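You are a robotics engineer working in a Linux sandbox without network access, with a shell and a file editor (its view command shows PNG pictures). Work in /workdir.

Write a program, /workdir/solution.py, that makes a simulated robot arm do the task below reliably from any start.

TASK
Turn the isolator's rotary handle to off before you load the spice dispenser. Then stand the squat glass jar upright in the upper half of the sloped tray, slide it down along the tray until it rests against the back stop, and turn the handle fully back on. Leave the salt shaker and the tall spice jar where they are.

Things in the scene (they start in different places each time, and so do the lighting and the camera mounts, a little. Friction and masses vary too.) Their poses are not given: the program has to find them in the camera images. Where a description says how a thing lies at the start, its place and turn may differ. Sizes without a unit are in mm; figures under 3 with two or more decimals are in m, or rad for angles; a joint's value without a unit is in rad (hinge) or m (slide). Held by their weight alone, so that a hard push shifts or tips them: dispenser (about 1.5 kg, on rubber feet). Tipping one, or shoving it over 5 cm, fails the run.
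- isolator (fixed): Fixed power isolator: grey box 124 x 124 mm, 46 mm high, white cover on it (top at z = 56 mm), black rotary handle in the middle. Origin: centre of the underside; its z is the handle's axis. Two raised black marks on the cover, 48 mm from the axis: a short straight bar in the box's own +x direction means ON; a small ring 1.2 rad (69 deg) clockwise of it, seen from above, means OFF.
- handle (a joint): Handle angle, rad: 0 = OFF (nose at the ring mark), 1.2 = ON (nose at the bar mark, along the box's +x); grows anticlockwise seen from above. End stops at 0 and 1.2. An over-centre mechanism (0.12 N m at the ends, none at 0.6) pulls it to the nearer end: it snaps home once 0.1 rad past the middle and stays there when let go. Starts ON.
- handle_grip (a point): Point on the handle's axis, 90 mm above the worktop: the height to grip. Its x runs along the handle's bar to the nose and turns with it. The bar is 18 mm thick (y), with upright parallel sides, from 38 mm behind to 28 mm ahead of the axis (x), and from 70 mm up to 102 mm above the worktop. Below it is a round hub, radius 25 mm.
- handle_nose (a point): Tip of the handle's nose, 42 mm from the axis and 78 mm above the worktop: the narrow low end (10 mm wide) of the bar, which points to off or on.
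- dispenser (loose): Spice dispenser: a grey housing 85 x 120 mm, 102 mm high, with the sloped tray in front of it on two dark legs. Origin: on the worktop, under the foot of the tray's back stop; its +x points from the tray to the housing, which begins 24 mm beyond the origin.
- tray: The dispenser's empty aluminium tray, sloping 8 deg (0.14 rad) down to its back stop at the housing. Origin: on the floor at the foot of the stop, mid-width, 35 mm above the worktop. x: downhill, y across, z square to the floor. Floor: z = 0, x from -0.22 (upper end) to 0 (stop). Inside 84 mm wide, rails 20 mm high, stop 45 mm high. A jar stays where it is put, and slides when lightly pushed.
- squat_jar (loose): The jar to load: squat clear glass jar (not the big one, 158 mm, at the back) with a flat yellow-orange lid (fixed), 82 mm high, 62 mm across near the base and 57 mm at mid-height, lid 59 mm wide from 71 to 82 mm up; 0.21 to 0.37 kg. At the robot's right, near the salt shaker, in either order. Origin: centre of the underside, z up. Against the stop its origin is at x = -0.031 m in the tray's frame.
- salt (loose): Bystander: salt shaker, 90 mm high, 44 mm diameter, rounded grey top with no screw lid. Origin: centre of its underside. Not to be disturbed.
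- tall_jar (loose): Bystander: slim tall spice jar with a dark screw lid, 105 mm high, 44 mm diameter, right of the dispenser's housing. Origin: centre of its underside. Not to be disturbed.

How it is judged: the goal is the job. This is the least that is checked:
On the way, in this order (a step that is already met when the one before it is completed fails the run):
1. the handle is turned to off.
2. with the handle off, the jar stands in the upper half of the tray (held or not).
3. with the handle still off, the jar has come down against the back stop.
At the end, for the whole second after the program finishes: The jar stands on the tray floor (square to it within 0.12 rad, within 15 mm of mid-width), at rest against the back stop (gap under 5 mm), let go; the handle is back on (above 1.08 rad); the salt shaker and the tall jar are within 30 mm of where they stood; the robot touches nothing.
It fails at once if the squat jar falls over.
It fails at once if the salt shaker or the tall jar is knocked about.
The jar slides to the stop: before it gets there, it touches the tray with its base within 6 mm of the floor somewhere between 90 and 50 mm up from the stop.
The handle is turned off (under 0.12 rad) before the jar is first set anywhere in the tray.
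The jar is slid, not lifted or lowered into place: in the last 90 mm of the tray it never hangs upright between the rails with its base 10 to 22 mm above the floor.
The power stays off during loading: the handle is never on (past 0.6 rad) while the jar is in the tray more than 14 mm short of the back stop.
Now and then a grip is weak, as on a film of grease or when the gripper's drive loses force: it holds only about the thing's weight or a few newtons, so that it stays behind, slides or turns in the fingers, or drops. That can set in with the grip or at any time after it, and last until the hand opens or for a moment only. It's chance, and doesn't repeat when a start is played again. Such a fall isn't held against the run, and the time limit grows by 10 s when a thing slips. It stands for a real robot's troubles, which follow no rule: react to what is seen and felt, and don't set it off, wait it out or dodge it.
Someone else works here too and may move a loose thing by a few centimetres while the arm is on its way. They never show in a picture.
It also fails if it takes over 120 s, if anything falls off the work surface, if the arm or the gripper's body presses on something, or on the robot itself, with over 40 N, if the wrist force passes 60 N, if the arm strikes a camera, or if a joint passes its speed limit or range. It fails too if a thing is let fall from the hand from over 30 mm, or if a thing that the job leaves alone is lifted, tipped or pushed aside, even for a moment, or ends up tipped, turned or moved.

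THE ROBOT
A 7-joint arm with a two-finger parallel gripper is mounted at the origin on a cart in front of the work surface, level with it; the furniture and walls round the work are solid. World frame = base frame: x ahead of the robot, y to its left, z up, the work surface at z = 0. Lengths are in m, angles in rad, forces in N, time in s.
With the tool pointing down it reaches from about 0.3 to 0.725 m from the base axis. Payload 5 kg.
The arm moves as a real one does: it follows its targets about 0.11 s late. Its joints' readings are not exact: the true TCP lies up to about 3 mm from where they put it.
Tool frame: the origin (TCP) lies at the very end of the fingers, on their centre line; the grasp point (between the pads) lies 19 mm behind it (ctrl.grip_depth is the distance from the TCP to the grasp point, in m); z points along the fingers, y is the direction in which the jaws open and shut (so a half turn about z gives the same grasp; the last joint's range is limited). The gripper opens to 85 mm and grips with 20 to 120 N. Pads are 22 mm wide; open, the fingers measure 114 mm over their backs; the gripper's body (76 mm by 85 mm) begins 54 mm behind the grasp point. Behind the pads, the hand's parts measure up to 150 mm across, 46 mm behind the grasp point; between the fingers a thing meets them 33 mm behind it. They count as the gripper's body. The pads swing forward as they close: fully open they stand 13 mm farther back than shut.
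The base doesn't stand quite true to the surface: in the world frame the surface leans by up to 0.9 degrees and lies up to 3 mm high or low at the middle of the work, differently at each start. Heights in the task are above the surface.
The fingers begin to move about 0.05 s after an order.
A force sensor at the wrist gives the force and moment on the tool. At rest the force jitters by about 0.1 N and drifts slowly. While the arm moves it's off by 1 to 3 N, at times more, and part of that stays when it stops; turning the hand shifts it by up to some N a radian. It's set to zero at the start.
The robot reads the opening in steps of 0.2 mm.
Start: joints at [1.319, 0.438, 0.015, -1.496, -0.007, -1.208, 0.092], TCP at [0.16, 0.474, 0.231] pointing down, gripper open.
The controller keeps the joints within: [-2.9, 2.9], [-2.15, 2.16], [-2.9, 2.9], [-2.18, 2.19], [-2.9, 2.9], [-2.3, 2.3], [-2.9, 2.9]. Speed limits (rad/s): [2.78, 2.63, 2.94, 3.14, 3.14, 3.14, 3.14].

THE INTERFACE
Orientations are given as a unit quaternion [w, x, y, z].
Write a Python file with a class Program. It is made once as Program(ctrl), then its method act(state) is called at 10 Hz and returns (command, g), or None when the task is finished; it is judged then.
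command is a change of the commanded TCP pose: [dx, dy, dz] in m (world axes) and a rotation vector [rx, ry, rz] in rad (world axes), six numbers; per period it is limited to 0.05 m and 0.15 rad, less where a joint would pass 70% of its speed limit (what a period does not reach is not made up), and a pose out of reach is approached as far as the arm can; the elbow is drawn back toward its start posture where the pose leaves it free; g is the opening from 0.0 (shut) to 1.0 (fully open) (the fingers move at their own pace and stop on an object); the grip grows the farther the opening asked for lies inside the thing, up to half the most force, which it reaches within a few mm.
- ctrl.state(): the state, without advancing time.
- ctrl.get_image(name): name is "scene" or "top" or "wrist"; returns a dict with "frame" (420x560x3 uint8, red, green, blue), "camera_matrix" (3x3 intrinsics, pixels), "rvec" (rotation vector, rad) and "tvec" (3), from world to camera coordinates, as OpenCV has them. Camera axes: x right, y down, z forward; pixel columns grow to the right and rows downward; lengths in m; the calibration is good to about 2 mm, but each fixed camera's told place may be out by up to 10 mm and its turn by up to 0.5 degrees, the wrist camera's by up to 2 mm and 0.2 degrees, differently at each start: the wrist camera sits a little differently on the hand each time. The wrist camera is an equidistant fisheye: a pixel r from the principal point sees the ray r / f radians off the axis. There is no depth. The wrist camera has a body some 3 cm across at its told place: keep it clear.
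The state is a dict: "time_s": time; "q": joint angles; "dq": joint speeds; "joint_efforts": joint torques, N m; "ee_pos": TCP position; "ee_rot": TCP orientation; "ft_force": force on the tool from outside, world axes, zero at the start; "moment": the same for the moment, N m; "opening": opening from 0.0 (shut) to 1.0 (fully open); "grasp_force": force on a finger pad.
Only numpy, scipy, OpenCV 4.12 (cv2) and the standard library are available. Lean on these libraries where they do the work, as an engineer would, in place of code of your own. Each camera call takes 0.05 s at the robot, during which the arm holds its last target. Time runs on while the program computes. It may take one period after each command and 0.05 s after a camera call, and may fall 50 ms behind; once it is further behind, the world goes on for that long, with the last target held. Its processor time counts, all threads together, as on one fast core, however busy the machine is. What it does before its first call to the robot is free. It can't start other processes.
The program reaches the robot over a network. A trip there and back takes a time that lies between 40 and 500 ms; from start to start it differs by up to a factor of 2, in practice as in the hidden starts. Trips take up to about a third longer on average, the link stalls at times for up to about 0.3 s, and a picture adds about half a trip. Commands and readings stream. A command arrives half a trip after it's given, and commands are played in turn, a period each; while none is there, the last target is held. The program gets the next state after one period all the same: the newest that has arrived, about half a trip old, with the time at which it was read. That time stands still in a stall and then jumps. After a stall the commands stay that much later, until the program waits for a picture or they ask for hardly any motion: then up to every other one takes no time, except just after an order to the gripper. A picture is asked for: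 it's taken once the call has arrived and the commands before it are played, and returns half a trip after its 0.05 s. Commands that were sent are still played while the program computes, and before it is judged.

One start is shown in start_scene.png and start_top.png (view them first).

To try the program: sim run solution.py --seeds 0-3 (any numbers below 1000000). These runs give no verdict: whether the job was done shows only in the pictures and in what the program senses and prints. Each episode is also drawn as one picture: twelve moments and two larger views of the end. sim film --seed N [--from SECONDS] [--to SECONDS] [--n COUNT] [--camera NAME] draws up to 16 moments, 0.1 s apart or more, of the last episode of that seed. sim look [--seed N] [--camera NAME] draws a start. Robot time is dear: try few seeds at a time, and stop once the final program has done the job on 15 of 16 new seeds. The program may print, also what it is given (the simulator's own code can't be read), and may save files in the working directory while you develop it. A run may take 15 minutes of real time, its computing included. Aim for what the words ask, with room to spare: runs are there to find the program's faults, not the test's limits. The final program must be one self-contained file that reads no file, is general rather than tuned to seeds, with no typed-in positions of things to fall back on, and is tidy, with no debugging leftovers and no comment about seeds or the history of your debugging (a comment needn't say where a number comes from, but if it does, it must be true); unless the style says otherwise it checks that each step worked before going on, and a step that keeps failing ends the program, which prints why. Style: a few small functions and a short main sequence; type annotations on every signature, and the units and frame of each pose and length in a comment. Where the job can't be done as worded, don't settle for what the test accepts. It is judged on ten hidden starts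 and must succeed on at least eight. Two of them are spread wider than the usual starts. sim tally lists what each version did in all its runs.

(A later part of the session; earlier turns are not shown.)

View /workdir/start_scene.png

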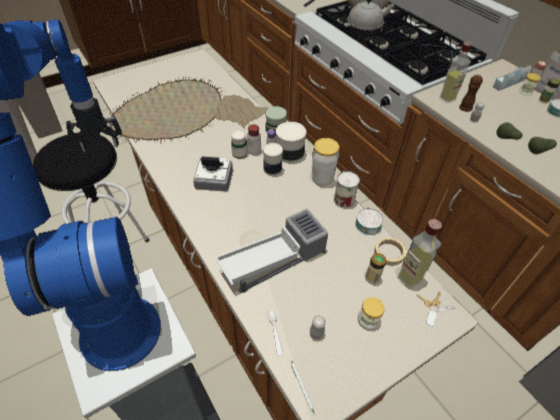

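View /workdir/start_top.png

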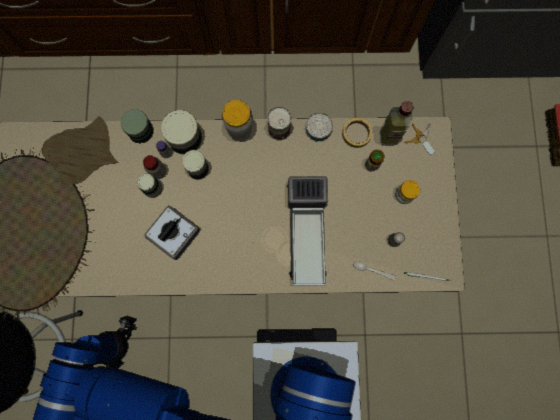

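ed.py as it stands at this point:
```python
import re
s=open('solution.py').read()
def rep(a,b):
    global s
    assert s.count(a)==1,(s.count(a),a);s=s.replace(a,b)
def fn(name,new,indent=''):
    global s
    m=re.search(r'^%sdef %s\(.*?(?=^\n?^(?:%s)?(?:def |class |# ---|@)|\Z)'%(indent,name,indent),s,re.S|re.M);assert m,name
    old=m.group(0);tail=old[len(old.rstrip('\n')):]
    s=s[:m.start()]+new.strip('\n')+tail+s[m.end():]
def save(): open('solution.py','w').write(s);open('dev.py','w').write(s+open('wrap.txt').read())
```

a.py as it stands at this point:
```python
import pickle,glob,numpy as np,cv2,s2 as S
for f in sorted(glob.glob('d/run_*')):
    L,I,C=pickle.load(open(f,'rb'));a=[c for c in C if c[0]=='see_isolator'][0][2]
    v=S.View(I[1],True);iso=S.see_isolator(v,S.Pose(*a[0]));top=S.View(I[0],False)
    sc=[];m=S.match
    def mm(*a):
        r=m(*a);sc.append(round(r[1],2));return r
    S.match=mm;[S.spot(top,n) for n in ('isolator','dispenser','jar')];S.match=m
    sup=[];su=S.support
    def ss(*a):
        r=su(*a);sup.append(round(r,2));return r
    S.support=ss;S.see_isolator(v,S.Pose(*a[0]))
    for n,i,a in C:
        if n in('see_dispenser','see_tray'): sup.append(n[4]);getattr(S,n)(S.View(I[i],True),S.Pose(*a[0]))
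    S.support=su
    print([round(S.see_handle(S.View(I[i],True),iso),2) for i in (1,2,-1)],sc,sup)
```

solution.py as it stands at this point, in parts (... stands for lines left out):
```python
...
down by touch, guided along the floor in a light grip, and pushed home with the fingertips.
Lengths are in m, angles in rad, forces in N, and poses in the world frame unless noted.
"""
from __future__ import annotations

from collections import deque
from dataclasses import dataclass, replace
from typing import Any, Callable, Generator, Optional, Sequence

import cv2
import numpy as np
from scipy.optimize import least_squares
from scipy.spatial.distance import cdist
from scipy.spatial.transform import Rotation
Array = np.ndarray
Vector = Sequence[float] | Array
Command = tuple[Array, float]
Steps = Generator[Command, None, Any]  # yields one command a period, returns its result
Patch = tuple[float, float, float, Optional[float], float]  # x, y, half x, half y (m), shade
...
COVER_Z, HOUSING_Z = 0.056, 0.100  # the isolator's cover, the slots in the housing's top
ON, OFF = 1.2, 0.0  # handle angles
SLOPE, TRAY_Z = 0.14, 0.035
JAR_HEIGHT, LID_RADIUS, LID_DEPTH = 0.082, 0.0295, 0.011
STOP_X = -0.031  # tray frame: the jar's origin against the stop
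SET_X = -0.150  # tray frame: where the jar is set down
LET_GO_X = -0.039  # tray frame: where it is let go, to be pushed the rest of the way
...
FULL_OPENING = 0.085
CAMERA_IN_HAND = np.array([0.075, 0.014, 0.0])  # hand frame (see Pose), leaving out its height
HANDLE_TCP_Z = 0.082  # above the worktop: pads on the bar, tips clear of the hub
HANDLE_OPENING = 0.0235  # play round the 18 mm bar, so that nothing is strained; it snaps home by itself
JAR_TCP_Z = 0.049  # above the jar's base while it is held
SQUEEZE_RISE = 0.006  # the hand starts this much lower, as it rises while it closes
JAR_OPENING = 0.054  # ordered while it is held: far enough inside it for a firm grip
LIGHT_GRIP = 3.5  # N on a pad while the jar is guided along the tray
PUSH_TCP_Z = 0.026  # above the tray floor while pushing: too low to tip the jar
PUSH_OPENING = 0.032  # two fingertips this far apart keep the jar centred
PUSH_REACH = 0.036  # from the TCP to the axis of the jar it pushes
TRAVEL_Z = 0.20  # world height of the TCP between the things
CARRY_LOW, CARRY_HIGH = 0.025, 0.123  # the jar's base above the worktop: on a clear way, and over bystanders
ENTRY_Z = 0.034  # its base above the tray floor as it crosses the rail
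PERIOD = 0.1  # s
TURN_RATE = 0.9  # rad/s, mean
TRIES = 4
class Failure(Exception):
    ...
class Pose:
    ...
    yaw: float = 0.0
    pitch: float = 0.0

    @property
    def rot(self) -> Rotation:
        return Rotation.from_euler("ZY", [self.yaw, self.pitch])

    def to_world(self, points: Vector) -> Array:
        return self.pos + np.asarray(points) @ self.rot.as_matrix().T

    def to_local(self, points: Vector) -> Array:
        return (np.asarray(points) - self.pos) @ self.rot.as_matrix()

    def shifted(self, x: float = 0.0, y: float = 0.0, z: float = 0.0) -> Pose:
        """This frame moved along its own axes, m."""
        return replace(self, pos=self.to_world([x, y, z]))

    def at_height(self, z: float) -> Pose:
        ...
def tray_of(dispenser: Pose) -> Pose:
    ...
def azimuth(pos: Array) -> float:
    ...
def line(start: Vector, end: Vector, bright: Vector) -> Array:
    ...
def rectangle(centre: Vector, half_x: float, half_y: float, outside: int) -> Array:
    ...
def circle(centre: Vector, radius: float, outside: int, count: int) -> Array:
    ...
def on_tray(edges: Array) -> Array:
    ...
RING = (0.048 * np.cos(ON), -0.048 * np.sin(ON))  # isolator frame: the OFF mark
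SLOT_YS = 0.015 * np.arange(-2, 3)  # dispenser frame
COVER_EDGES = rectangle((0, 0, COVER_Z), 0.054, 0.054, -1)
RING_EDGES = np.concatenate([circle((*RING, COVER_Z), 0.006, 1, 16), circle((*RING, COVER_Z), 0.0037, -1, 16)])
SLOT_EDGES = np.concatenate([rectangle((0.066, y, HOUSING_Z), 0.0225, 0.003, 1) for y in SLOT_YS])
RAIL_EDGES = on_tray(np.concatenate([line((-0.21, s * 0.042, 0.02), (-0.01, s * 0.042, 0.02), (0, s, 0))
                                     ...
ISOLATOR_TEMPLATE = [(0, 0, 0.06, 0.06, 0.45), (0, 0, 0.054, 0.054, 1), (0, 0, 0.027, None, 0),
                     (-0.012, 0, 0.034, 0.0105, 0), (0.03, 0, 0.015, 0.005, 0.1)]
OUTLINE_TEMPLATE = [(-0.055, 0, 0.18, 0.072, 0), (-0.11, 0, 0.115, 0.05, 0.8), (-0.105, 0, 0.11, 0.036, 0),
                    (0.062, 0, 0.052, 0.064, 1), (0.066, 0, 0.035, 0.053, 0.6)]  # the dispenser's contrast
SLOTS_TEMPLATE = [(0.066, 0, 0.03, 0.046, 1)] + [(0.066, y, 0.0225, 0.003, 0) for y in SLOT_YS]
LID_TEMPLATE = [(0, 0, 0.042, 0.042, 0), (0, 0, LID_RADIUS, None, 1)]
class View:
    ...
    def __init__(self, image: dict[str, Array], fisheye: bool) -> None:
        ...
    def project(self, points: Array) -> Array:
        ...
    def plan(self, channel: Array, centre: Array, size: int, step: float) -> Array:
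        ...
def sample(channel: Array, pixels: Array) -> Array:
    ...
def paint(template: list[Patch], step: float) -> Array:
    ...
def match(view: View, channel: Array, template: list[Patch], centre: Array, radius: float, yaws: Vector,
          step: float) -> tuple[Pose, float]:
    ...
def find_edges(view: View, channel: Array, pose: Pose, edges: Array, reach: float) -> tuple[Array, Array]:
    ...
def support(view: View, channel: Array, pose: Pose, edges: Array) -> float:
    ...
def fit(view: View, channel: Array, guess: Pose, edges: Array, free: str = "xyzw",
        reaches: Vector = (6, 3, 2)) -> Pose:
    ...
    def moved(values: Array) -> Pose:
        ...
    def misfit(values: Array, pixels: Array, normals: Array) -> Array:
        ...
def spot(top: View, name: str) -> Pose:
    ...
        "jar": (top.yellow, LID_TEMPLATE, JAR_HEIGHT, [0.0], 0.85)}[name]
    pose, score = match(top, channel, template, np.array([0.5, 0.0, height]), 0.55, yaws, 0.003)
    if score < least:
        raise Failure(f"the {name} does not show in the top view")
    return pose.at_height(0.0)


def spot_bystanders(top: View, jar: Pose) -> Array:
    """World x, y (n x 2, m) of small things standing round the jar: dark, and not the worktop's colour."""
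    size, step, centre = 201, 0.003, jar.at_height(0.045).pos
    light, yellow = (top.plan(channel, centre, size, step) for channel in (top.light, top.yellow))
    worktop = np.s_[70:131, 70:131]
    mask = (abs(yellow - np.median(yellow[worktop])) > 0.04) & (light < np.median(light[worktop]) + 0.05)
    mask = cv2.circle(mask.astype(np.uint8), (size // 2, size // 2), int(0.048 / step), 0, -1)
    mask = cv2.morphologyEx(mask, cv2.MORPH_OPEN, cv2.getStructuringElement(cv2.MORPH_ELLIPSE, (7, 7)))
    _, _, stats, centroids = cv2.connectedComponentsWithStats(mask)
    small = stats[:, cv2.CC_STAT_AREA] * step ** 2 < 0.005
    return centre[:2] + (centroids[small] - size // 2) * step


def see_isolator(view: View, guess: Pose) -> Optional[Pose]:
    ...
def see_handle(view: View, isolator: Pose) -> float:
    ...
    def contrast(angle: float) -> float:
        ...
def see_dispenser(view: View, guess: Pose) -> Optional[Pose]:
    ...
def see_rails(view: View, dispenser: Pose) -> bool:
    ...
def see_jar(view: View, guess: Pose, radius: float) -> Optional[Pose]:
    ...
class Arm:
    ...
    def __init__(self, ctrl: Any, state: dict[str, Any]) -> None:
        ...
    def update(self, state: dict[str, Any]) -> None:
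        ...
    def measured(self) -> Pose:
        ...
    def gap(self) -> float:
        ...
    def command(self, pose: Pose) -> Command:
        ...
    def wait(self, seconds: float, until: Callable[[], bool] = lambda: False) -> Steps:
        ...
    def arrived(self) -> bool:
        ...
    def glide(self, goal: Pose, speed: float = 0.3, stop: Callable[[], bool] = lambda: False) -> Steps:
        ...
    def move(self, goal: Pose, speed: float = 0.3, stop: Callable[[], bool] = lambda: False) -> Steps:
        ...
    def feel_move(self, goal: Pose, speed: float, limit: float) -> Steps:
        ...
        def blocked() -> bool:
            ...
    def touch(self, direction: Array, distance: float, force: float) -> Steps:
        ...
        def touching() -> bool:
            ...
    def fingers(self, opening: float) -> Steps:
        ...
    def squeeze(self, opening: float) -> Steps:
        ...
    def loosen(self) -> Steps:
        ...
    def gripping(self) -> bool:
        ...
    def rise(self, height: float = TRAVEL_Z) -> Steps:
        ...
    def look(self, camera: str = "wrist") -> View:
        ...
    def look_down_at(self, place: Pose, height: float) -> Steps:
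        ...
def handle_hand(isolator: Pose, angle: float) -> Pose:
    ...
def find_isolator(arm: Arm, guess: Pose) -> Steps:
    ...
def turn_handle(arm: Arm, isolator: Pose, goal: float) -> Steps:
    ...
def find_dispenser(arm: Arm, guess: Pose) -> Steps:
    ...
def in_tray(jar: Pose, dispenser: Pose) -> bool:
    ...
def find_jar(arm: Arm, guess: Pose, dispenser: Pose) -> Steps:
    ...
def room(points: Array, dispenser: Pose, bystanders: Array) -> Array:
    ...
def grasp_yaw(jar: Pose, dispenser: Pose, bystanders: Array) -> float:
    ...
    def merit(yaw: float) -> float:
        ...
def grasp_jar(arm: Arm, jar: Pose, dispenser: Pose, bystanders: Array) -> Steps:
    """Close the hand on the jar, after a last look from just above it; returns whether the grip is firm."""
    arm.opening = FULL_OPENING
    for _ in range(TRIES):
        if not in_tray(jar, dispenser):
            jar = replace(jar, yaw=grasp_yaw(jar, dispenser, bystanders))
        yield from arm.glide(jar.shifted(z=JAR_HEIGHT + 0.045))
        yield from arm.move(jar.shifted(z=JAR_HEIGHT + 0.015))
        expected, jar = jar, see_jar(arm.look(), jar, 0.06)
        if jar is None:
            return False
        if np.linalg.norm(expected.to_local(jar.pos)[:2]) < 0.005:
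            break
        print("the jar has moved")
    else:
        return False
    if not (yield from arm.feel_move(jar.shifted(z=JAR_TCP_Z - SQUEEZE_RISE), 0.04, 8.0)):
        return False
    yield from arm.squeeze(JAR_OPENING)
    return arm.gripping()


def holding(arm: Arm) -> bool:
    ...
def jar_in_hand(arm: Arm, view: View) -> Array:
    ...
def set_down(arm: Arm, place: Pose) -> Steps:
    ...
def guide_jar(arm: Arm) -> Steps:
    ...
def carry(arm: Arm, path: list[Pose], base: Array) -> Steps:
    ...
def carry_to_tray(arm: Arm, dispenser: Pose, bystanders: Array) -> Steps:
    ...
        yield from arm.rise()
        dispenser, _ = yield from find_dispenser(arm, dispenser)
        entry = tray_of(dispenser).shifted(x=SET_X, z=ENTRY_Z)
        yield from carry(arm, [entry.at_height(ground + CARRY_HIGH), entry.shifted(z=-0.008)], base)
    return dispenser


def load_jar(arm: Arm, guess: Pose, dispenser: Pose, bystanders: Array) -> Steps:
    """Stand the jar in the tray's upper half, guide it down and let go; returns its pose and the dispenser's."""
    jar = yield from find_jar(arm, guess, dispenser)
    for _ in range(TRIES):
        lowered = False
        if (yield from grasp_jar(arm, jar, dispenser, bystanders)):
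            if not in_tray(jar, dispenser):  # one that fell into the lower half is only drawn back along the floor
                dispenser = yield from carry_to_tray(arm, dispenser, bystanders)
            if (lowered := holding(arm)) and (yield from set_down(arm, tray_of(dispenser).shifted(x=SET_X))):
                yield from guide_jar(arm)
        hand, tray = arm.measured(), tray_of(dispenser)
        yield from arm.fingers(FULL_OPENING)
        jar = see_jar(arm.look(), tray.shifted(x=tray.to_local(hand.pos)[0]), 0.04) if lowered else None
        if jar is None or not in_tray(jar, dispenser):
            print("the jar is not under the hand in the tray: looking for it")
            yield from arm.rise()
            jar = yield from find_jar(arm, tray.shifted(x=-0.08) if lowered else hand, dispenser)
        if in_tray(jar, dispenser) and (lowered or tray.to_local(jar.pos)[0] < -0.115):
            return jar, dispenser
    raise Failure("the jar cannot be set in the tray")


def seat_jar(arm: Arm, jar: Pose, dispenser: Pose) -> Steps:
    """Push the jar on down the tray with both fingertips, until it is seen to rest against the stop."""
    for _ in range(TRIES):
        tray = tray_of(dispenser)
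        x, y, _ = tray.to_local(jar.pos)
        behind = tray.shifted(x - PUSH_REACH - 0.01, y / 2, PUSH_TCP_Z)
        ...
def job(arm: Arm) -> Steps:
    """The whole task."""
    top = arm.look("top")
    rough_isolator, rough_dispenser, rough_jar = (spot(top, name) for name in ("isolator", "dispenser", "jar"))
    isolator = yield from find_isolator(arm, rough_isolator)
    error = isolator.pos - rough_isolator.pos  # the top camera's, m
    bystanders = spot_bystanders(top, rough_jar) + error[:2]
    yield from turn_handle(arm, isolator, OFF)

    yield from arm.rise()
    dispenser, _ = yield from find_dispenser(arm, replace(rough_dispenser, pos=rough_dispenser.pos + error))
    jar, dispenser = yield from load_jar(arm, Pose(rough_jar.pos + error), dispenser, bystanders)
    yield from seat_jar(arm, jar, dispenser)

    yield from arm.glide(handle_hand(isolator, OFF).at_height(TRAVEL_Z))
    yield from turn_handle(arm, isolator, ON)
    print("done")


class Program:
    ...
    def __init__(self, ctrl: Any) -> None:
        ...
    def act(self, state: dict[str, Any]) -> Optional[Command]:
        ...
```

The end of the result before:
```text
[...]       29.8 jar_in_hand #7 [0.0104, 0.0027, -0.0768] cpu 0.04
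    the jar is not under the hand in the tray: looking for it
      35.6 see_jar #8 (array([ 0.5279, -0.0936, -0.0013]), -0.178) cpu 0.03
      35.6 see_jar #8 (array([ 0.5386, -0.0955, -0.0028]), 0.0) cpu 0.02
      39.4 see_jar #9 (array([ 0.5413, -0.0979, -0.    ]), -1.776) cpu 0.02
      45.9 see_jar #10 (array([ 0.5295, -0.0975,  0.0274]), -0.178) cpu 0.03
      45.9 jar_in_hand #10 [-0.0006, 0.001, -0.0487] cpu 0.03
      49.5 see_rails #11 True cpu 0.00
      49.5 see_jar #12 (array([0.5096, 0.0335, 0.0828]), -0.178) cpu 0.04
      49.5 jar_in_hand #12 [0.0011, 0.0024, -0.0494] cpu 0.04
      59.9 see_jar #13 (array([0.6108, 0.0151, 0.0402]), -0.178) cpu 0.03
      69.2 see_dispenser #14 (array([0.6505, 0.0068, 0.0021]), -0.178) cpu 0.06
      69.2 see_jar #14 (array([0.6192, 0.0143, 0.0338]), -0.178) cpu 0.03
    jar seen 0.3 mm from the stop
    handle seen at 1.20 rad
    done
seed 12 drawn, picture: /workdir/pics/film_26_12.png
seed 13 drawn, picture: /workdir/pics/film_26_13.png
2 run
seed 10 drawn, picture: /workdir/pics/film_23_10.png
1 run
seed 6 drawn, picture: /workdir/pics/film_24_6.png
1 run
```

```bash
cd /workdir; cat > e8.py <<'E'
from ed import *
fn('load_jar','''
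def load_jar(arm: Arm, guess: Pose, dispenser: Pose, bystanders: Array) -> Steps:
    """Stand the jar in the tray's upper half, guide it down and let go; returns its pose and the dispenser's."""
    jar = yield from find_jar(arm, guess, dispenser)
    for _ in range(TRIES):
        lowered = False
        if (yield from grasp_jar(arm, jar, dispenser, bystanders)):
            dispenser = yield from carry_to_tray(arm, dispenser, bystanders)
            lowered = holding(arm)
        tray = tray_of(dispenser)
        if lowered and (yield from set_down(arm, tray.shifted(x=SET_X))):
            yield from guide_jar(arm)
        hand = arm.measured()
        yield from arm.fingers(FULL_OPENING)
        jar = see_jar(arm.look(), tray.shifted(x=tray.to_local(hand.pos)[0]), 0.04) if lowered else None
        if jar is None or not in_tray(jar, dispenser):
            print("looking for the jar again")
            yield from arm.rise()
            jar = yield from find_jar(arm, tray.shifted(x=-0.08) if lowered else hand, dispenser)
        if in_tray(jar, dispenser):
            return jar, dispenser
    raise Failure("the jar cannot be set in the tray")
''')
rep("""        if not in_tray(jar, dispenser):
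            jar = replace(jar, yaw=grasp_yaw(jar, dispenser, bystanders))
""","""        jar = replace(jar, yaw=grasp_yaw(jar, dispenser, bystanders))
""")
save()
E
python3 e8.py; cat > a.py <<'E'
import pickle,glob,numpy as np,cv2,solution as S
out=[];seen=set()
for f in sorted(glob.glob('d/run_*')):
    L,I,C=pickle.load(open(f,'rb'));top=S.View(I[0],False)
    for n,i,a in C:
        if n=='see_rails':
            d=S.Pose(*a[0]);v=S.View(I[i],True);r=S.RAIL_EDGES[abs(S.RAIL_EDGES[:,0,0]+.07)<.035]
            print([round(S.find_edges(v,v.light,d.shifted(y=y),r,5.)[1].any(axis=1).mean(),2) for y in (-.03,-.02,-.012,-.008,-.005,-.002,0,.002,.005,.008,.012,.02,.03)])
    j=S.Pose(*[c for c in C if c[0]=='spot_bystanders'][0][2][0]);k=tuple(j.pos.round(2))
    if k in seen: continue
    seen.add(k);b=S.spot_bystanders(top,j);c=j.at_height(.045).pos
    o=top.plan(I[0]['frame'][...,::-1].copy(),c,361,.00167)
    for p in b: cv2.circle(o,tuple(((p-c[:2])/.00167+180).round().astype(int).tolist()),13,(0,0,255),1)
    out.append(o)
while len(out)%5: out.append(0*out[0])
cv2.imwrite('m.png',np.vstack([np.hstack(out[i:i+5]) for i in range(0,len(out),5)]))
E
python3 a.py; sed -n '18,55p;300,700p' solution.py
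```

View /workdir/m.png

```text
[np.float64(0.0), np.float64(0.0), np.float64(0.0), np.float64(0.0), np.float64(0.0), np.float64(1.0), np.float64(1.0), np.float64(1.0), np.float64(0.11), np.float64(0.11), np.float64(0.09), np.float64(0.04), np.float64(0.0)]
[np.float64(0.0), np.float64(0.0), np.float64(0.0), np.float64(0.0), np.float64(0.0), np.float64(1.0), np.float64(1.0), np.float64(0.78), np.float64(0.0), np.float64(0.0), np.float64(0.02), np.float64(0.11), np.float64(0.02)]
[np.float64(0.0), np.float64(0.0), np.float64(0.0), np.float64(0.0), np.float64(0.04), np.float64(1.0), np.float64(1.0), np.float64(1.0), np.float64(0.0), np.float64(0.0), np.float64(0.09), np.float64(0.02), np.float64(0.11)]

Array = np.ndarray
Vector = Sequence[float] | Array
Command = tuple[Array, float]
Steps = Generator[Command, None, Any]  # yields one command a period, returns its result
Patch = tuple[float, float, float, Optional[float], float]  # x, y, half x, half y (m), shade

# Things, m and rad. Heights are above the worktop.
COVER_Z, HOUSING_Z = 0.056, 0.100  # the isolator's cover, the slots in the housing's top
ON, OFF = 1.2, 0.0  # handle angles
SLOPE, TRAY_Z = 0.14, 0.035
JAR_HEIGHT, LID_RADIUS, LID_DEPTH = 0.082, 0.0295, 0.011
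STOP_X = -0.031  # tray frame: the jar's origin against the stop
SET_X = -0.150  # tray frame: where the jar is set down
LET_GO_X = -0.039  # tray frame: where it is let go, to be pushed the rest of the way

# Hand, m.
FULL_OPENING = 0.085
CAMERA_IN_HAND = np.array([0.075, 0.014, 0.0])  # hand frame (see Pose), leaving out its height
HANDLE_TCP_Z = 0.082  # above the worktop: pads on the bar, tips clear of the hub
HANDLE_OPENING = 0.0235  # play round the 18 mm bar, so that nothing is strained; it snaps home by itself
JAR_TCP_Z = 0.049  # above the jar's base while it is held
SQUEEZE_RISE = 0.006  # the hand starts this much lower, as it rises while it closes
JAR_OPENING = 0.054  # ordered while it is held: far enough inside it for a firm grip
LIGHT_GRIP = 3.5  # N on a pad while the jar is guided along the tray
PUSH_TCP_Z = 0.026  # above the tray floor while pushing: too low to tip the jar
PUSH_OPENING = 0.032  # two fingertips this far apart keep the jar centred
PUSH_REACH = 0.036  # from the TCP to the axis of the jar it pushes
TRAVEL_Z = 0.20  # world height of the TCP between the things
CARRY_LOW, CARRY_HIGH = 0.025, 0.123  # the jar's base above the worktop: on a clear way, and over bystanders
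ENTRY_Z = 0.034  # its base above the tray floor as it crosses the rail

PERIOD = 0.1  # s
TURN_RATE = 0.9  # rad/s, mean
TRIES = 4


class Failure(Exception):
    """The dispenser's pose from a wrist view that shows the top of its housing."""
    yaws = guess.yaw + np.arange(-0.3, 0.3, 0.03)
    rough, _ = match(view, view.light, SLOTS_TEMPLATE, guess.to_world([0.066, 0, HOUSING_Z]), 0.07, yaws, 0.0015)
    pose = fit(view, view.light, rough.shifted(z=-HOUSING_Z), SLOT_EDGES, "xyw", (3, 2))
    pose = fit(view, view.light, pose, np.concatenate([SLOT_EDGES, RAIL_EDGES]))
    seen = support(view, view.light, pose, SLOT_EDGES) > 0.7 and support(view, view.light, pose, RAIL_EDGES) > 0.25
    return pose if seen else None


def see_rails(view: View, dispenser: Pose) -> bool:
    """Whether the rails ahead of the held jar still lie, within a few pixels, where they are expected."""
    rails = RAIL_EDGES[abs(RAIL_EDGES[:, 0, 0] + 0.07) < 0.035]
    return bool(find_edges(view, view.light, dispenser, rails, 5.0)[1].any(axis=1).mean() > 0.7)


def see_jar(view: View, guess: Pose, radius: float) -> Optional[Pose]:
    """Pose of the jar's base from its lid, within radius m of a guess whose lean it shares."""
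    rough, score = match(view, view.yellow, LID_TEMPLATE, guess.to_world([0, 0, JAR_HEIGHT]), radius, [0.0], 0.0015)
    pose = replace(guess, pos=rough.pos).shifted(z=-JAR_HEIGHT)
    edges = circle((0, 0, JAR_HEIGHT), LID_RADIUS, -1, 72)
    side_shows = np.sum((pose.to_local(view.centre) - edges[:, 0]) * edges[:, 2], axis=1) < 0
    edges[side_shows, 0, 2] -= LID_DEPTH
    pose = fit(view, view.yellow, pose, edges, "xyz", (16, 8, 4, 2))
    return pose if score > 0.6 and support(view, view.yellow, pose, edges) > 0.5 else None


# ---------------------------------------------------------------------------------- motion

class Arm:
    """Streams motions of the hand. Those that take time are generators of one command a period."""

    def __init__(self, ctrl: Any, state: dict[str, Any]) -> None:
        self.ctrl, self.state = ctrl, state
        self.opening = FULL_OPENING  # ordered, m
        self.light_grip = False  # whether the opening is being steered to keep the grip light
        self.target = self.measured()  # commanded pose of the hand
        self.trail = deque([self.target.pos], maxlen=3)  # the last TCP positions read

    def update(self, state: dict[str, Any]) -> None:
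        if state["time_s"] > self.state["time_s"]:
            self.trail.append(np.array(state["ee_pos"]))
            if self.light_grip:  # a small gain, in m per N, since the force is known late
                self.opening += 7e-6 * min(state["grasp_force"] - LIGHT_GRIP, 10.0)
        self.state = state

    def measured(self) -> Pose:
        """The hand's pose as last read, its yaw taken within half a turn of the azimuth."""
        pos = np.array(self.state["ee_pos"])
        tool = Rotation.from_quat(self.state["ee_rot"], scalar_first=True)
        hand = Rotation.from_euler("z", -azimuth(pos)) * tool * Rotation.from_euler("x", np.pi)
        yaw, pitch, _ = hand.as_euler("ZYX")
        return Pose(pos, yaw + azimuth(pos), pitch)

    def gap(self) -> float:
        """The opening as last read, m."""
        return self.state["opening"] * FULL_OPENING

    def command(self, pose: Pose) -> Command:
        """The command that takes the target to a nearby pose."""
        change = np.r_[pose.pos - self.target.pos, (pose.rot * self.target.rot.inv()).as_rotvec()]
        self.target = pose
        return change, self.opening / FULL_OPENING

    def wait(self, seconds: float, until: Callable[[], bool] = lambda: False) -> Steps:
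        """Hold the target for a time, or until a condition is met; returns whether it is."""
        for _ in range(round(seconds / PERIOD)):
            if until():
                return True
            yield self.command(self.target)
        return until()

    def arrived(self) -> bool:
        """Whether the hand has stayed at its target for the last few readings."""
        return (np.linalg.norm(np.array(self.trail) - self.target.pos, axis=1).max() < 0.0025
                and abs(self.measured().yaw - self.target.yaw) < 0.03)

    def glide(self, goal: Pose, speed: float = 0.3, stop: Callable[[], bool] = lambda: False) -> Steps:
        """Send a smooth straight move at a mean speed of at most speed m/s; returns False if stop cut it short."""
        start = self.target
        shift, turn, lean = goal.pos - start.pos, goal.yaw - start.yaw, goal.pitch - start.pitch
        length = np.linalg.norm(shift)
        seconds = max(length / speed, np.hypot(turn, lean) / TURN_RATE, 3.0 * np.sqrt(length), PERIOD)
        for phase in np.linspace(0, np.pi, int(np.ceil(seconds / PERIOD)) + 1)[1:]:
            if stop():
                return False
            part = (1 - np.cos(phase)) / 2
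            yield self.command(Pose(start.pos + part * shift, start.yaw + part * turn, start.pitch + part * lean))
        return True

    def move(self, goal: Pose, speed: float = 0.3, stop: Callable[[], bool] = lambda: False) -> Steps:
        """Move through free space and settle, making up once for any shortfall; returns False if stop cut it short."""
        for _ in range(2):
            if not (yield from self.glide(goal, speed, stop)):
                return False
            if (yield from self.wait(3.0, lambda: stop() or self.arrived())):
                break
            self.target = self.measured()
        return not stop()

    def feel_move(self, goal: Pose, speed: float, limit: float) -> Steps:
        """Move smoothly, but stop where the force changes by limit N; returns whether the goal was reached."""
        rest = np.array(self.state["ft_force"])

        def blocked() -> bool:
            return np.linalg.norm(self.state["ft_force"] - rest) > limit

        if (yield from self.glide(goal, speed, blocked)):
            yield from self.wait(2.0, lambda: blocked() or self.arrived())
        if not blocked():
            return True
        yield from self.glide(self.measured())
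        yield from self.wait(1.0)
        return False

    def touch(self, direction: Array, distance: float, force: float) -> Steps:
        """Creep up to distance m along a world direction until it resists with force N; returns whether it did."""
        step = 0.00025  # m a period: small, since the force is known late
        rest = np.array(self.state["ft_force"])

        def touching() -> bool:
            return (rest - self.state["ft_force"]) @ direction > force

        for _ in range(round(distance / step)):
            if touching():
                break
            read_at = self.state["time_s"]
            yield self.command(replace(self.target, pos=self.target.pos + step * direction))
            yield from self.wait(1.0, lambda: self.state["time_s"] > read_at)
        if not (yield from self.wait(0.8, touching)):
            return False
        overrun = (self.target.pos - self.measured().pos) @ direction
        yield self.command(replace(self.target, pos=self.target.pos - max(overrun, 0.0) * direction))
        return True

    def fingers(self, opening: float) -> Steps:
        """Order an opening (m) and wait until the fingers are there."""
        self.opening, self.light_grip = opening, False
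        yield from self.wait(2.0, lambda: abs(self.gap() - opening) < 0.002)
        yield from self.wait(0.1)

    def squeeze(self, opening: float) -> Steps:
        """Close the last 9 mm to an opening (m) while rising 12 mm.

        The pads swing forward as they close; from a hand at rest they would press the thing down hard.
        """
        yield from self.fingers(opening + 0.009)
        for margin in (0.009, 0.009, 0.009, 0.0075, 0.006, 0.004, 0.002, 0.0):
            self.opening = opening + margin
            yield self.command(self.target.shifted(z=0.0015))
        yield from self.wait(1.2, self.gripping)
        yield from self.wait(0.2)

    def loosen(self) -> Steps:
        """Ease a firm grip until the thing slips in the pads when pressed, and keep it so until the next order."""
        self.opening = self.gap() + 0.0013
        yield from self.wait(1.0, lambda: self.state["grasp_force"] < 20.0)
        self.light_grip = True
        yield from self.wait(3.0, lambda: self.state["grasp_force"] < 2 * LIGHT_GRIP)

    def gripping(self) -> bool:
        """Whether the pads press firmly on something."""
        return self.state["grasp_force"] > 12.0

    def rise(self, height: float = TRAVEL_Z) -> Steps:
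        """Send the hand straight up to a world height (m), unless it is above it."""
        if self.target.pos[2] < height:
            yield from self.glide(self.target.at_height(height))

    def look(self, camera: str = "wrist") -> View:
        return View(self.ctrl.get_image(camera), fisheye=camera == "wrist")

    def look_down_at(self, place: Pose, height: float) -> Steps:
        """A wrist view from straight above a place, with the hand at its yaw and at a world height (m)."""
        yield from self.move(Pose(place.pos, place.yaw).shifted(*-CAMERA_IN_HAND).at_height(height))
        return self.look()


# ------------------------------------------------------------------------------------ task

def handle_hand(isolator: Pose, angle: float) -> Pose:
    """The hand's pose round the handle at an angle (rad): of the two, the one easier on the last joint."""
    midway = isolator.yaw - ON / 2 - azimuth(isolator.pos)
    return replace(isolator.shifted(z=HANDLE_TCP_Z), yaw=isolator.yaw + angle - ON - np.pi * round(midway / np.pi))


def find_isolator(arm: Arm, guess: Pose) -> Steps:
    """Returns the isolator's pose."""
    for attempt in range(TRIES):
        view = yield from arm.look_down_at(handle_hand(guess, ON - 0.4 * attempt), 0.18)
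        if (isolator := see_isolator(view, guess)) is not None:
            return isolator
    raise Failure("the wrist camera cannot make out the isolator")


def turn_handle(arm: Arm, isolator: Pose, goal: float) -> Steps:
    """Turn the handle to an end, until it is seen to stand there."""
    angle = ON + OFF - goal
    for _ in range(TRIES):
        arm.opening = 0.05
        yield from arm.move(handle_hand(isolator, angle).shifted(z=0.035))
        if (yield from arm.feel_move(handle_hand(isolator, angle), 0.04, 10.0)):
            yield from arm.fingers(HANDLE_OPENING)
            yield from arm.feel_move(handle_hand(isolator, goal), 0.04, 30.0)
            yield from arm.fingers(0.05)
        yield from arm.rise(0.125)
        angle = see_handle((yield from arm.look_down_at(handle_hand(isolator, goal), 0.18)), isolator)
        print(f"handle seen at {angle:.2f} rad")
        if abs(angle - goal) < 0.1:
            return
    raise Failure(f"the handle does not stay at {goal} rad")


def find_dispenser(arm: Arm, guess: Pose) -> Steps:
    """Returns the dispenser's pose, and the view that it was seen in."""
    for ahead in (0.03, 0.07, 0.0):
        view = yield from arm.look_down_at(guess.shifted(x=ahead), TRAVEL_Z)
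        if (dispenser := see_dispenser(view, guess)) is not None:
            return dispenser, view
    raise Failure("the wrist camera cannot make out the dispenser")


def in_tray(jar: Pose, dispenser: Pose) -> bool:
    """Whether the jar stands on the tray's floor."""
    x, y, z = tray_of(dispenser).to_local(jar.pos)
    return -0.21 < x < 0 and abs(y) < 0.015 and abs(z) < 0.014


def find_jar(arm: Arm, guess: Pose, dispenser: Pose) -> Steps:
    """Returns the pose of the jar standing near a guess, in the tray or on the worktop."""
    tray, place = tray_of(dispenser), Pose(guess.pos, azimuth(guess.pos))
    for ahead, height, radius in ((0.0, TRAVEL_Z, 0.1), (0.06, 0.3, 0.2)):
        view = yield from arm.look_down_at(place.shifted(x=ahead), height)
        jar = see_jar(view, replace(tray, pos=guess.at_height(tray.shifted(x=-0.11).pos[2]).pos), radius)
        if jar is None or not in_tray(jar, dispenser):
            jar = see_jar(view, Pose(guess.pos).at_height(dispenser.pos[2]), radius)
        if jar is not None:
            return jar
    raise Failure("the jar is not to be seen standing upright")


def room(points: Array, dispenser: Pose, bystanders: Array) -> Array:
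    """Level distance (m) from each world point to the nearest obstacle's axis; the dispenser counts as two rows."""
    outline = dispenser.to_world([(x, y, 0) for x in np.arange(-0.2, 0.1, 0.03) for y in (-0.03, 0.03)])
    return cdist(points[:, :2], np.vstack([bystanders, outline[:, :2]])).min(axis=1)


def grasp_yaw(jar: Pose, dispenser: Pose, bystanders: Array) -> float:
    """The yaw (rad) nearest the tray's at which the open hand has room, or else the most room."""
    def merit(yaw: float) -> float:
        fingers = Pose(jar.pos, yaw).to_world([(0, y, 0) for y in (-0.06, -0.045, 0.045, 0.06)])
        return min(room(fingers, dispenser, bystanders).min(), 0.09) - 0.005 * abs(yaw - dispenser.yaw)

    return max(azimuth(jar.pos) + np.linspace(-1.6, 1.6, 33), key=merit)


def grasp_jar(arm: Arm, jar: Pose, dispenser: Pose, bystanders: Array) -> Steps:
    """Close the hand on the jar, after a last look from just above it; returns whether the grip is firm."""
    arm.opening = FULL_OPENING
    for _ in range(TRIES):
        jar = replace(jar, yaw=grasp_yaw(jar, dispenser, bystanders))
        yield from arm.glide(jar.shifted(z=JAR_HEIGHT + 0.045))
        yield from arm.move(jar.shifted(z=JAR_HEIGHT + 0.015))
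        expected, jar = jar, see_jar(arm.look(), jar, 0.06)
        if jar is None:
            return False
        if np.linalg.norm(expected.to_local(jar.pos)[:2]) < 0.005:
            break
        print("the jar has moved")
    else:
        return False
    if not (yield from arm.feel_move(jar.shifted(z=JAR_TCP_Z - SQUEEZE_RISE), 0.04, 8.0)):
        return False
    yield from arm.squeeze(JAR_OPENING)
    return arm.gripping()


def holding(arm: Arm) -> bool:
    """Whether the jar is between the pads, however weakly held."""
    return arm.state["grasp_force"] > 1.0 or JAR_OPENING + 0.001 < arm.gap() < 0.066


def jar_in_hand(arm: Arm, view: View) -> Array:
    """The held jar's base in the hand's frame (m): as seen, since it may have slid, or else as gripped."""
    gripped = arm.target.shifted(z=-JAR_TCP_Z)
    return arm.target.to_local((see_jar(view, gripped, 0.03) or gripped).pos)


def set_down(arm: Arm, place: Pose) -> Steps:
    """Stand the held jar at a place: by eye to just above it, then by touch; returns whether it was felt."""
    above = place.shifted(*-jar_in_hand(arm, arm.look())).shifted(z=0.004)
    return ((yield from arm.feel_move(above, 0.04, 5.0)) and holding(arm)
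            and (yield from arm.touch(place.rot.apply([0, 0, -1]), 0.022, 3.0)))


def guide_jar(arm: Arm) -> Steps:
    """Slide the jar down the tray in a light grip, since on a slick tray it would run away by itself.

    The hand sinks as it goes, so that the jar keeps to the floor and the pads slip instead.
    """
    yield from arm.loosen()
    yield from arm.glide(arm.target.shifted(z=-0.002))
    yield from arm.feel_move(arm.target.shifted(x=LET_GO_X - SET_X, z=-0.006), 0.035, 30.0)


def carry(arm: Arm, path: list[Pose], base: Array) -> Steps:
    """Take the jar's base (hand frame, m) gently through some poses; returns False where the jar is lost."""
    for pose in path:
        travel = arm.move if pose is path[-1] else arm.glide
        if not (yield from travel(pose.shifted(*-base), 0.11, lambda: not holding(arm))):
            return False
    return True


def carry_to_tray(arm: Arm, dispenser: Pose, bystanders: Array) -> Steps:
    """Bring the jar just over its place in the tray, unless it is lost or put down; returns the dispenser's pose."""
    base, ground = np.array([0.0, 0.0, -JAR_TCP_Z]), dispenser.pos[2]
    start, beside = Pose(arm.target.pos, arm.target.yaw), dispenser.shifted(-0.1, -0.125)
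    entry = tray_of(dispenser).shifted(x=SET_X, z=ENTRY_Z)
    if room(np.linspace(start.pos, beside.pos, 20), dispenser, bystanders).min() > 0.085:
        if not (yield from carry(arm, [pose.at_height(ground + CARRY_LOW) for pose in (start, beside)], base)):
            return dispenser
        base = jar_in_hand(arm, arm.look())
        if not arm.gripping() or base[2] < -JAR_TCP_Z - 0.012:
            print("the grip is weak: putting the jar down to take it anew")
            yield from set_down(arm, beside)
            yield from arm.fingers(FULL_OPENING)
            return dispenser
        path = [replace(beside, pitch=SLOPE).at_height(entry.pos[2]), entry]
    else:
        path = [Pose(pose.pos, pose.yaw).at_height(ground + CARRY_HIGH) for pose in (start, entry)]
    if (yield from carry(arm, [*path, entry.shifted(z=-0.008)], base)) and not see_rails(arm.look(), dispenser):
        print("the dispenser may have moved")
        yield from arm.rise()
        dispenser, _ = yield from find_dispenser(arm, dispenser)
        entry = tray_of(dispenser).shifted(x=SET_X, z=ENTRY_Z)
        yield from carry(arm, [entry.at_height(ground + CARRY_HIGH), entry.shifted(z=-0.008)], base)
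    return dispenser


def load_jar(arm: Arm, guess: Pose, dispenser: Pose, bystanders: Array) -> Steps:
    """Stand the jar in the tray's upper half, guide it down and let go; returns its pose and the dispenser's."""
    jar = yield from find_jar(arm, guess, dispenser)
    for _ in range(TRIES):
        lowered = False
        if (yield from grasp_jar(arm, jar, dispenser, bystanders)):
            dispenser = yield from carry_to_tray(arm, dispenser, bystanders)
            lowered = holding(arm)
        tray = tray_of(dispenser)
        if lowered and (yield from set_down(arm, tray.shifted(x=SET_X))):
            yield from guide_jar(arm)
        hand = arm.measured()
        yield from arm.fingers(FULL_OPENING)
        jar = see_jar(arm.look(), tray.shifted(x=tray.to_local(hand.pos)[0]), 0.04) if lowered else None
        if jar is None or not in_tray(jar, dispenser):
            print("looking for the jar again")
            yield from arm.rise()
            jar = yield from find_jar(arm, tray.shifted(x=-0.08) if lowered else hand, dispenser)
        if in_tray(jar, dispenser):
            return jar, dispenser
    raise Failure("the jar cannot be set in the tray")


def seat_jar(arm: Arm, jar: Pose, dispenser: Pose) -> Steps:
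    """Push the jar on down the tray with both fingertips, until it is seen to rest against the stop."""
    for _ in range(TRIES):
        tray = tray_of(dispenser)
        x, y, _ = tray.to_local(jar.pos)
        behind = tray.shifted(x - PUSH_REACH - 0.01, y / 2, PUSH_TCP_Z)
        if arm.target.pos[2] > jar.pos[2] + JAR_HEIGHT:
            yield from arm.move(behind.shifted(z=JAR_HEIGHT))
        yield from arm.move(behind.shifted(z=JAR_TCP_Z - PUSH_TCP_Z), 0.06)
        yield from arm.fingers(PUSH_OPENING)
        yield from arm.feel_move(behind, 0.04, 8.0)
        near = max(STOP_X - 0.005, x - 0.004)
        if (yield from arm.feel_move(tray.shifted(near - PUSH_REACH, 0, PUSH_TCP_Z), 0.035, 8.0)):
            yield from arm.touch(tray.rot.apply([1, 0, 0]), 0.012, 3.0)
        yield from arm.glide(arm.target.shifted(x=-0.015))
        yield from arm.rise(0.16)
        dispenser, view = yield from find_dispenser(arm, dispenser)
        jar = see_jar(view, tray_of(dispenser).shifted(x=STOP_X), 0.1)
        if jar is None or not in_tray(jar, dispenser):
            raise Failure("the jar no longer stands in the tray")
        gap = STOP_X - tray_of(dispenser).to_local(jar.pos)[0]
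        print(f"jar seen {1000 * gap:.1f} mm from the stop")
        if gap < 0.003:
            return
    raise Failure("the jar does not reach the stop")


def job(arm: Arm) -> Steps:
    """The whole task."""
    top = arm.look("top")
    rough_isolator, rough_dispenser, rough_jar = (spot(top, name) for name in ("isolator", "dispenser", "jar"))
    isolator = yield from find_isolator(arm, rough_isolator)
    error = isolator.pos - rough_isolator.pos  # the top camera's, m
    bystanders = spot_bystanders(top, rough_jar) + error[:2]
    yield from turn_handle(arm, isolator, OFF)

    yield from arm.rise()
    dispenser, _ = yield from find_dispenser(arm, replace(rough_dispenser, pos=rough_dispenser.pos + error))
    jar, dispenser = yield from load_jar(arm, Pose(rough_jar.pos + error), dispenser, bystanders)
```

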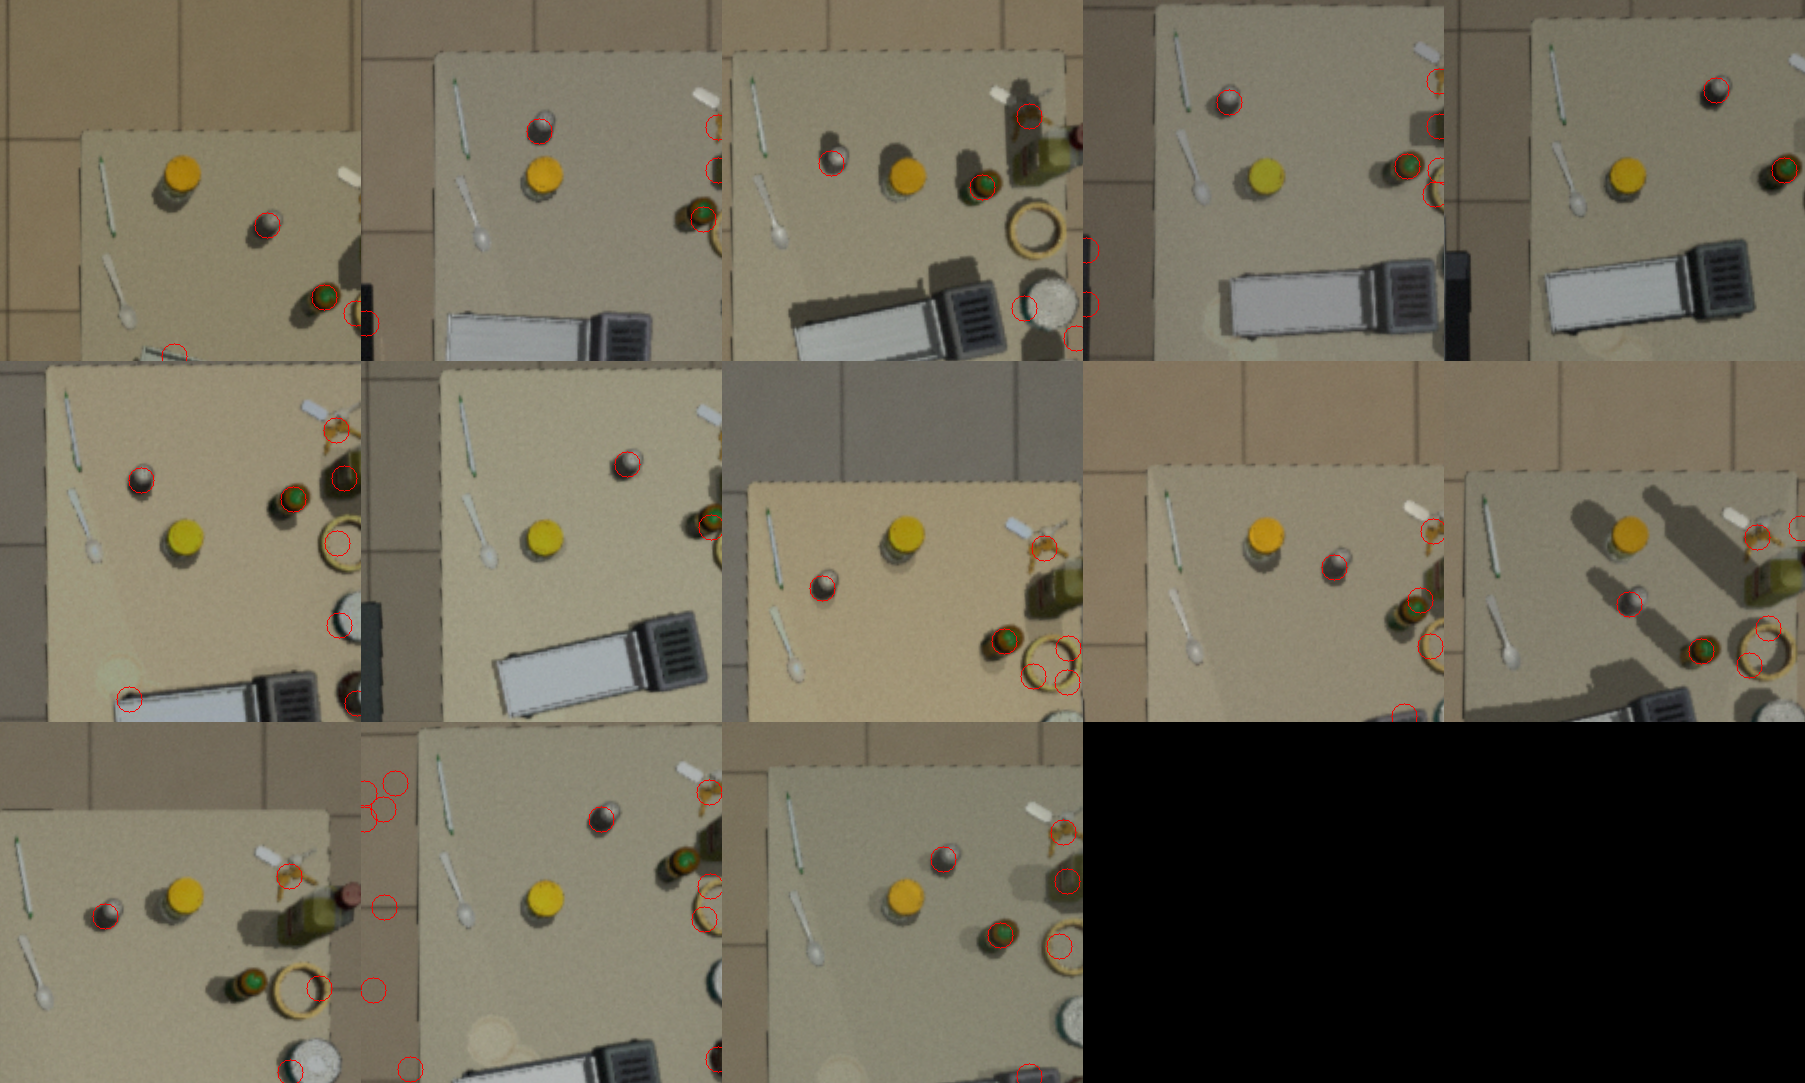

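```bash
cd /workdir; cat > e9.py <<'E'
from ed import *
import ed,re
rep("rails, 5.0)","rails, 8.0)")
rep("Optional, Sequence","Optional, Sequence, TypeVar")
rep("Steps = Generator[Command, None, Any]  # yields one command a period, returns its result","Result = TypeVar(\"Result\")\nSteps = Generator[Command, None, Result]  # yields one command a period, then returns its result")
T=dict(wait='bool',glide='bool',move='bool',feel_move='bool',touch='bool',look_down_at='View',find_isolator='Pose',find_dispenser='tuple[Pose, View]',find_jar='Pose',grasp_jar='bool',set_down='bool',carry='bool',carry_to_tray='Pose',load_jar='tuple[Pose, Pose]')
ed.s=re.sub(r'def (\w+)\((.*)\) -> Steps:',lambda m:'def %s(%s) -> Steps[%s]:'%(m[1],m[2],T.get(m[1],'None')),ed.s)
rep("""    else:
        path = [Pose(""","""    else:
        print("something stands in the way: carrying the jar over it")
        path = [Pose(""")
rep('''    def update(self, state: dict[str, Any]) -> None:
''','''    def update(self, state: dict[str, Any]) -> None:
        """Take in the newest state."""
''')
rep('''    def look(self, camera: str = "wrist") -> View:
''','''    def look(self, camera: str = "wrist") -> View:
        """A picture, taken once the commands sent have been played."""
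''')
rep("    def to_world(self, points: Vector) -> Array:\n",'    def to_world(self, points: Vector) -> Array:\n        """Points of this frame (m) in the world\'s."""\n')
rep("    def to_local(self, points: Vector) -> Array:\n",'    def to_local(self, points: Vector) -> Array:\n        """World points (m) in this frame."""\n')
rep('"""Returns the isolator\'s pose."""','"""The isolator\'s pose, from a wrist view above a guess."""')
rep('"""Returns the dispenser\'s pose, and the view that it was seen in."""','"""The dispenser\'s pose, from a wrist view above a guess, and that view."""')
rep('"""Returns the pose of the jar standing','"""The pose of the jar standing')
save()
E
python3 e9.py; awk 'length>120' solution.py; wc -l solution.py; python3 -m pyflakes solution.py 2>&1 | head -3; sim run solution.py --seeds 11
```

```text
727 solution.py
seed 11: ran (69.22 s, 0.6 s of it while the program computed)
  peaks (forces smoothed over 0.04 s; joint_speed as a share of its limit): {'wrist_N': 31.28, 'joint_speed': 0.48}
  printed:
    handle seen at 0.02 rad
    something stands in the way: carrying the jar over it
    jar seen 0.8 mm from the stop
    handle seen at 1.20 rad
    done
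seed 11 drawn, picture: /workdir/pics/film_27_11.png
1 run
```

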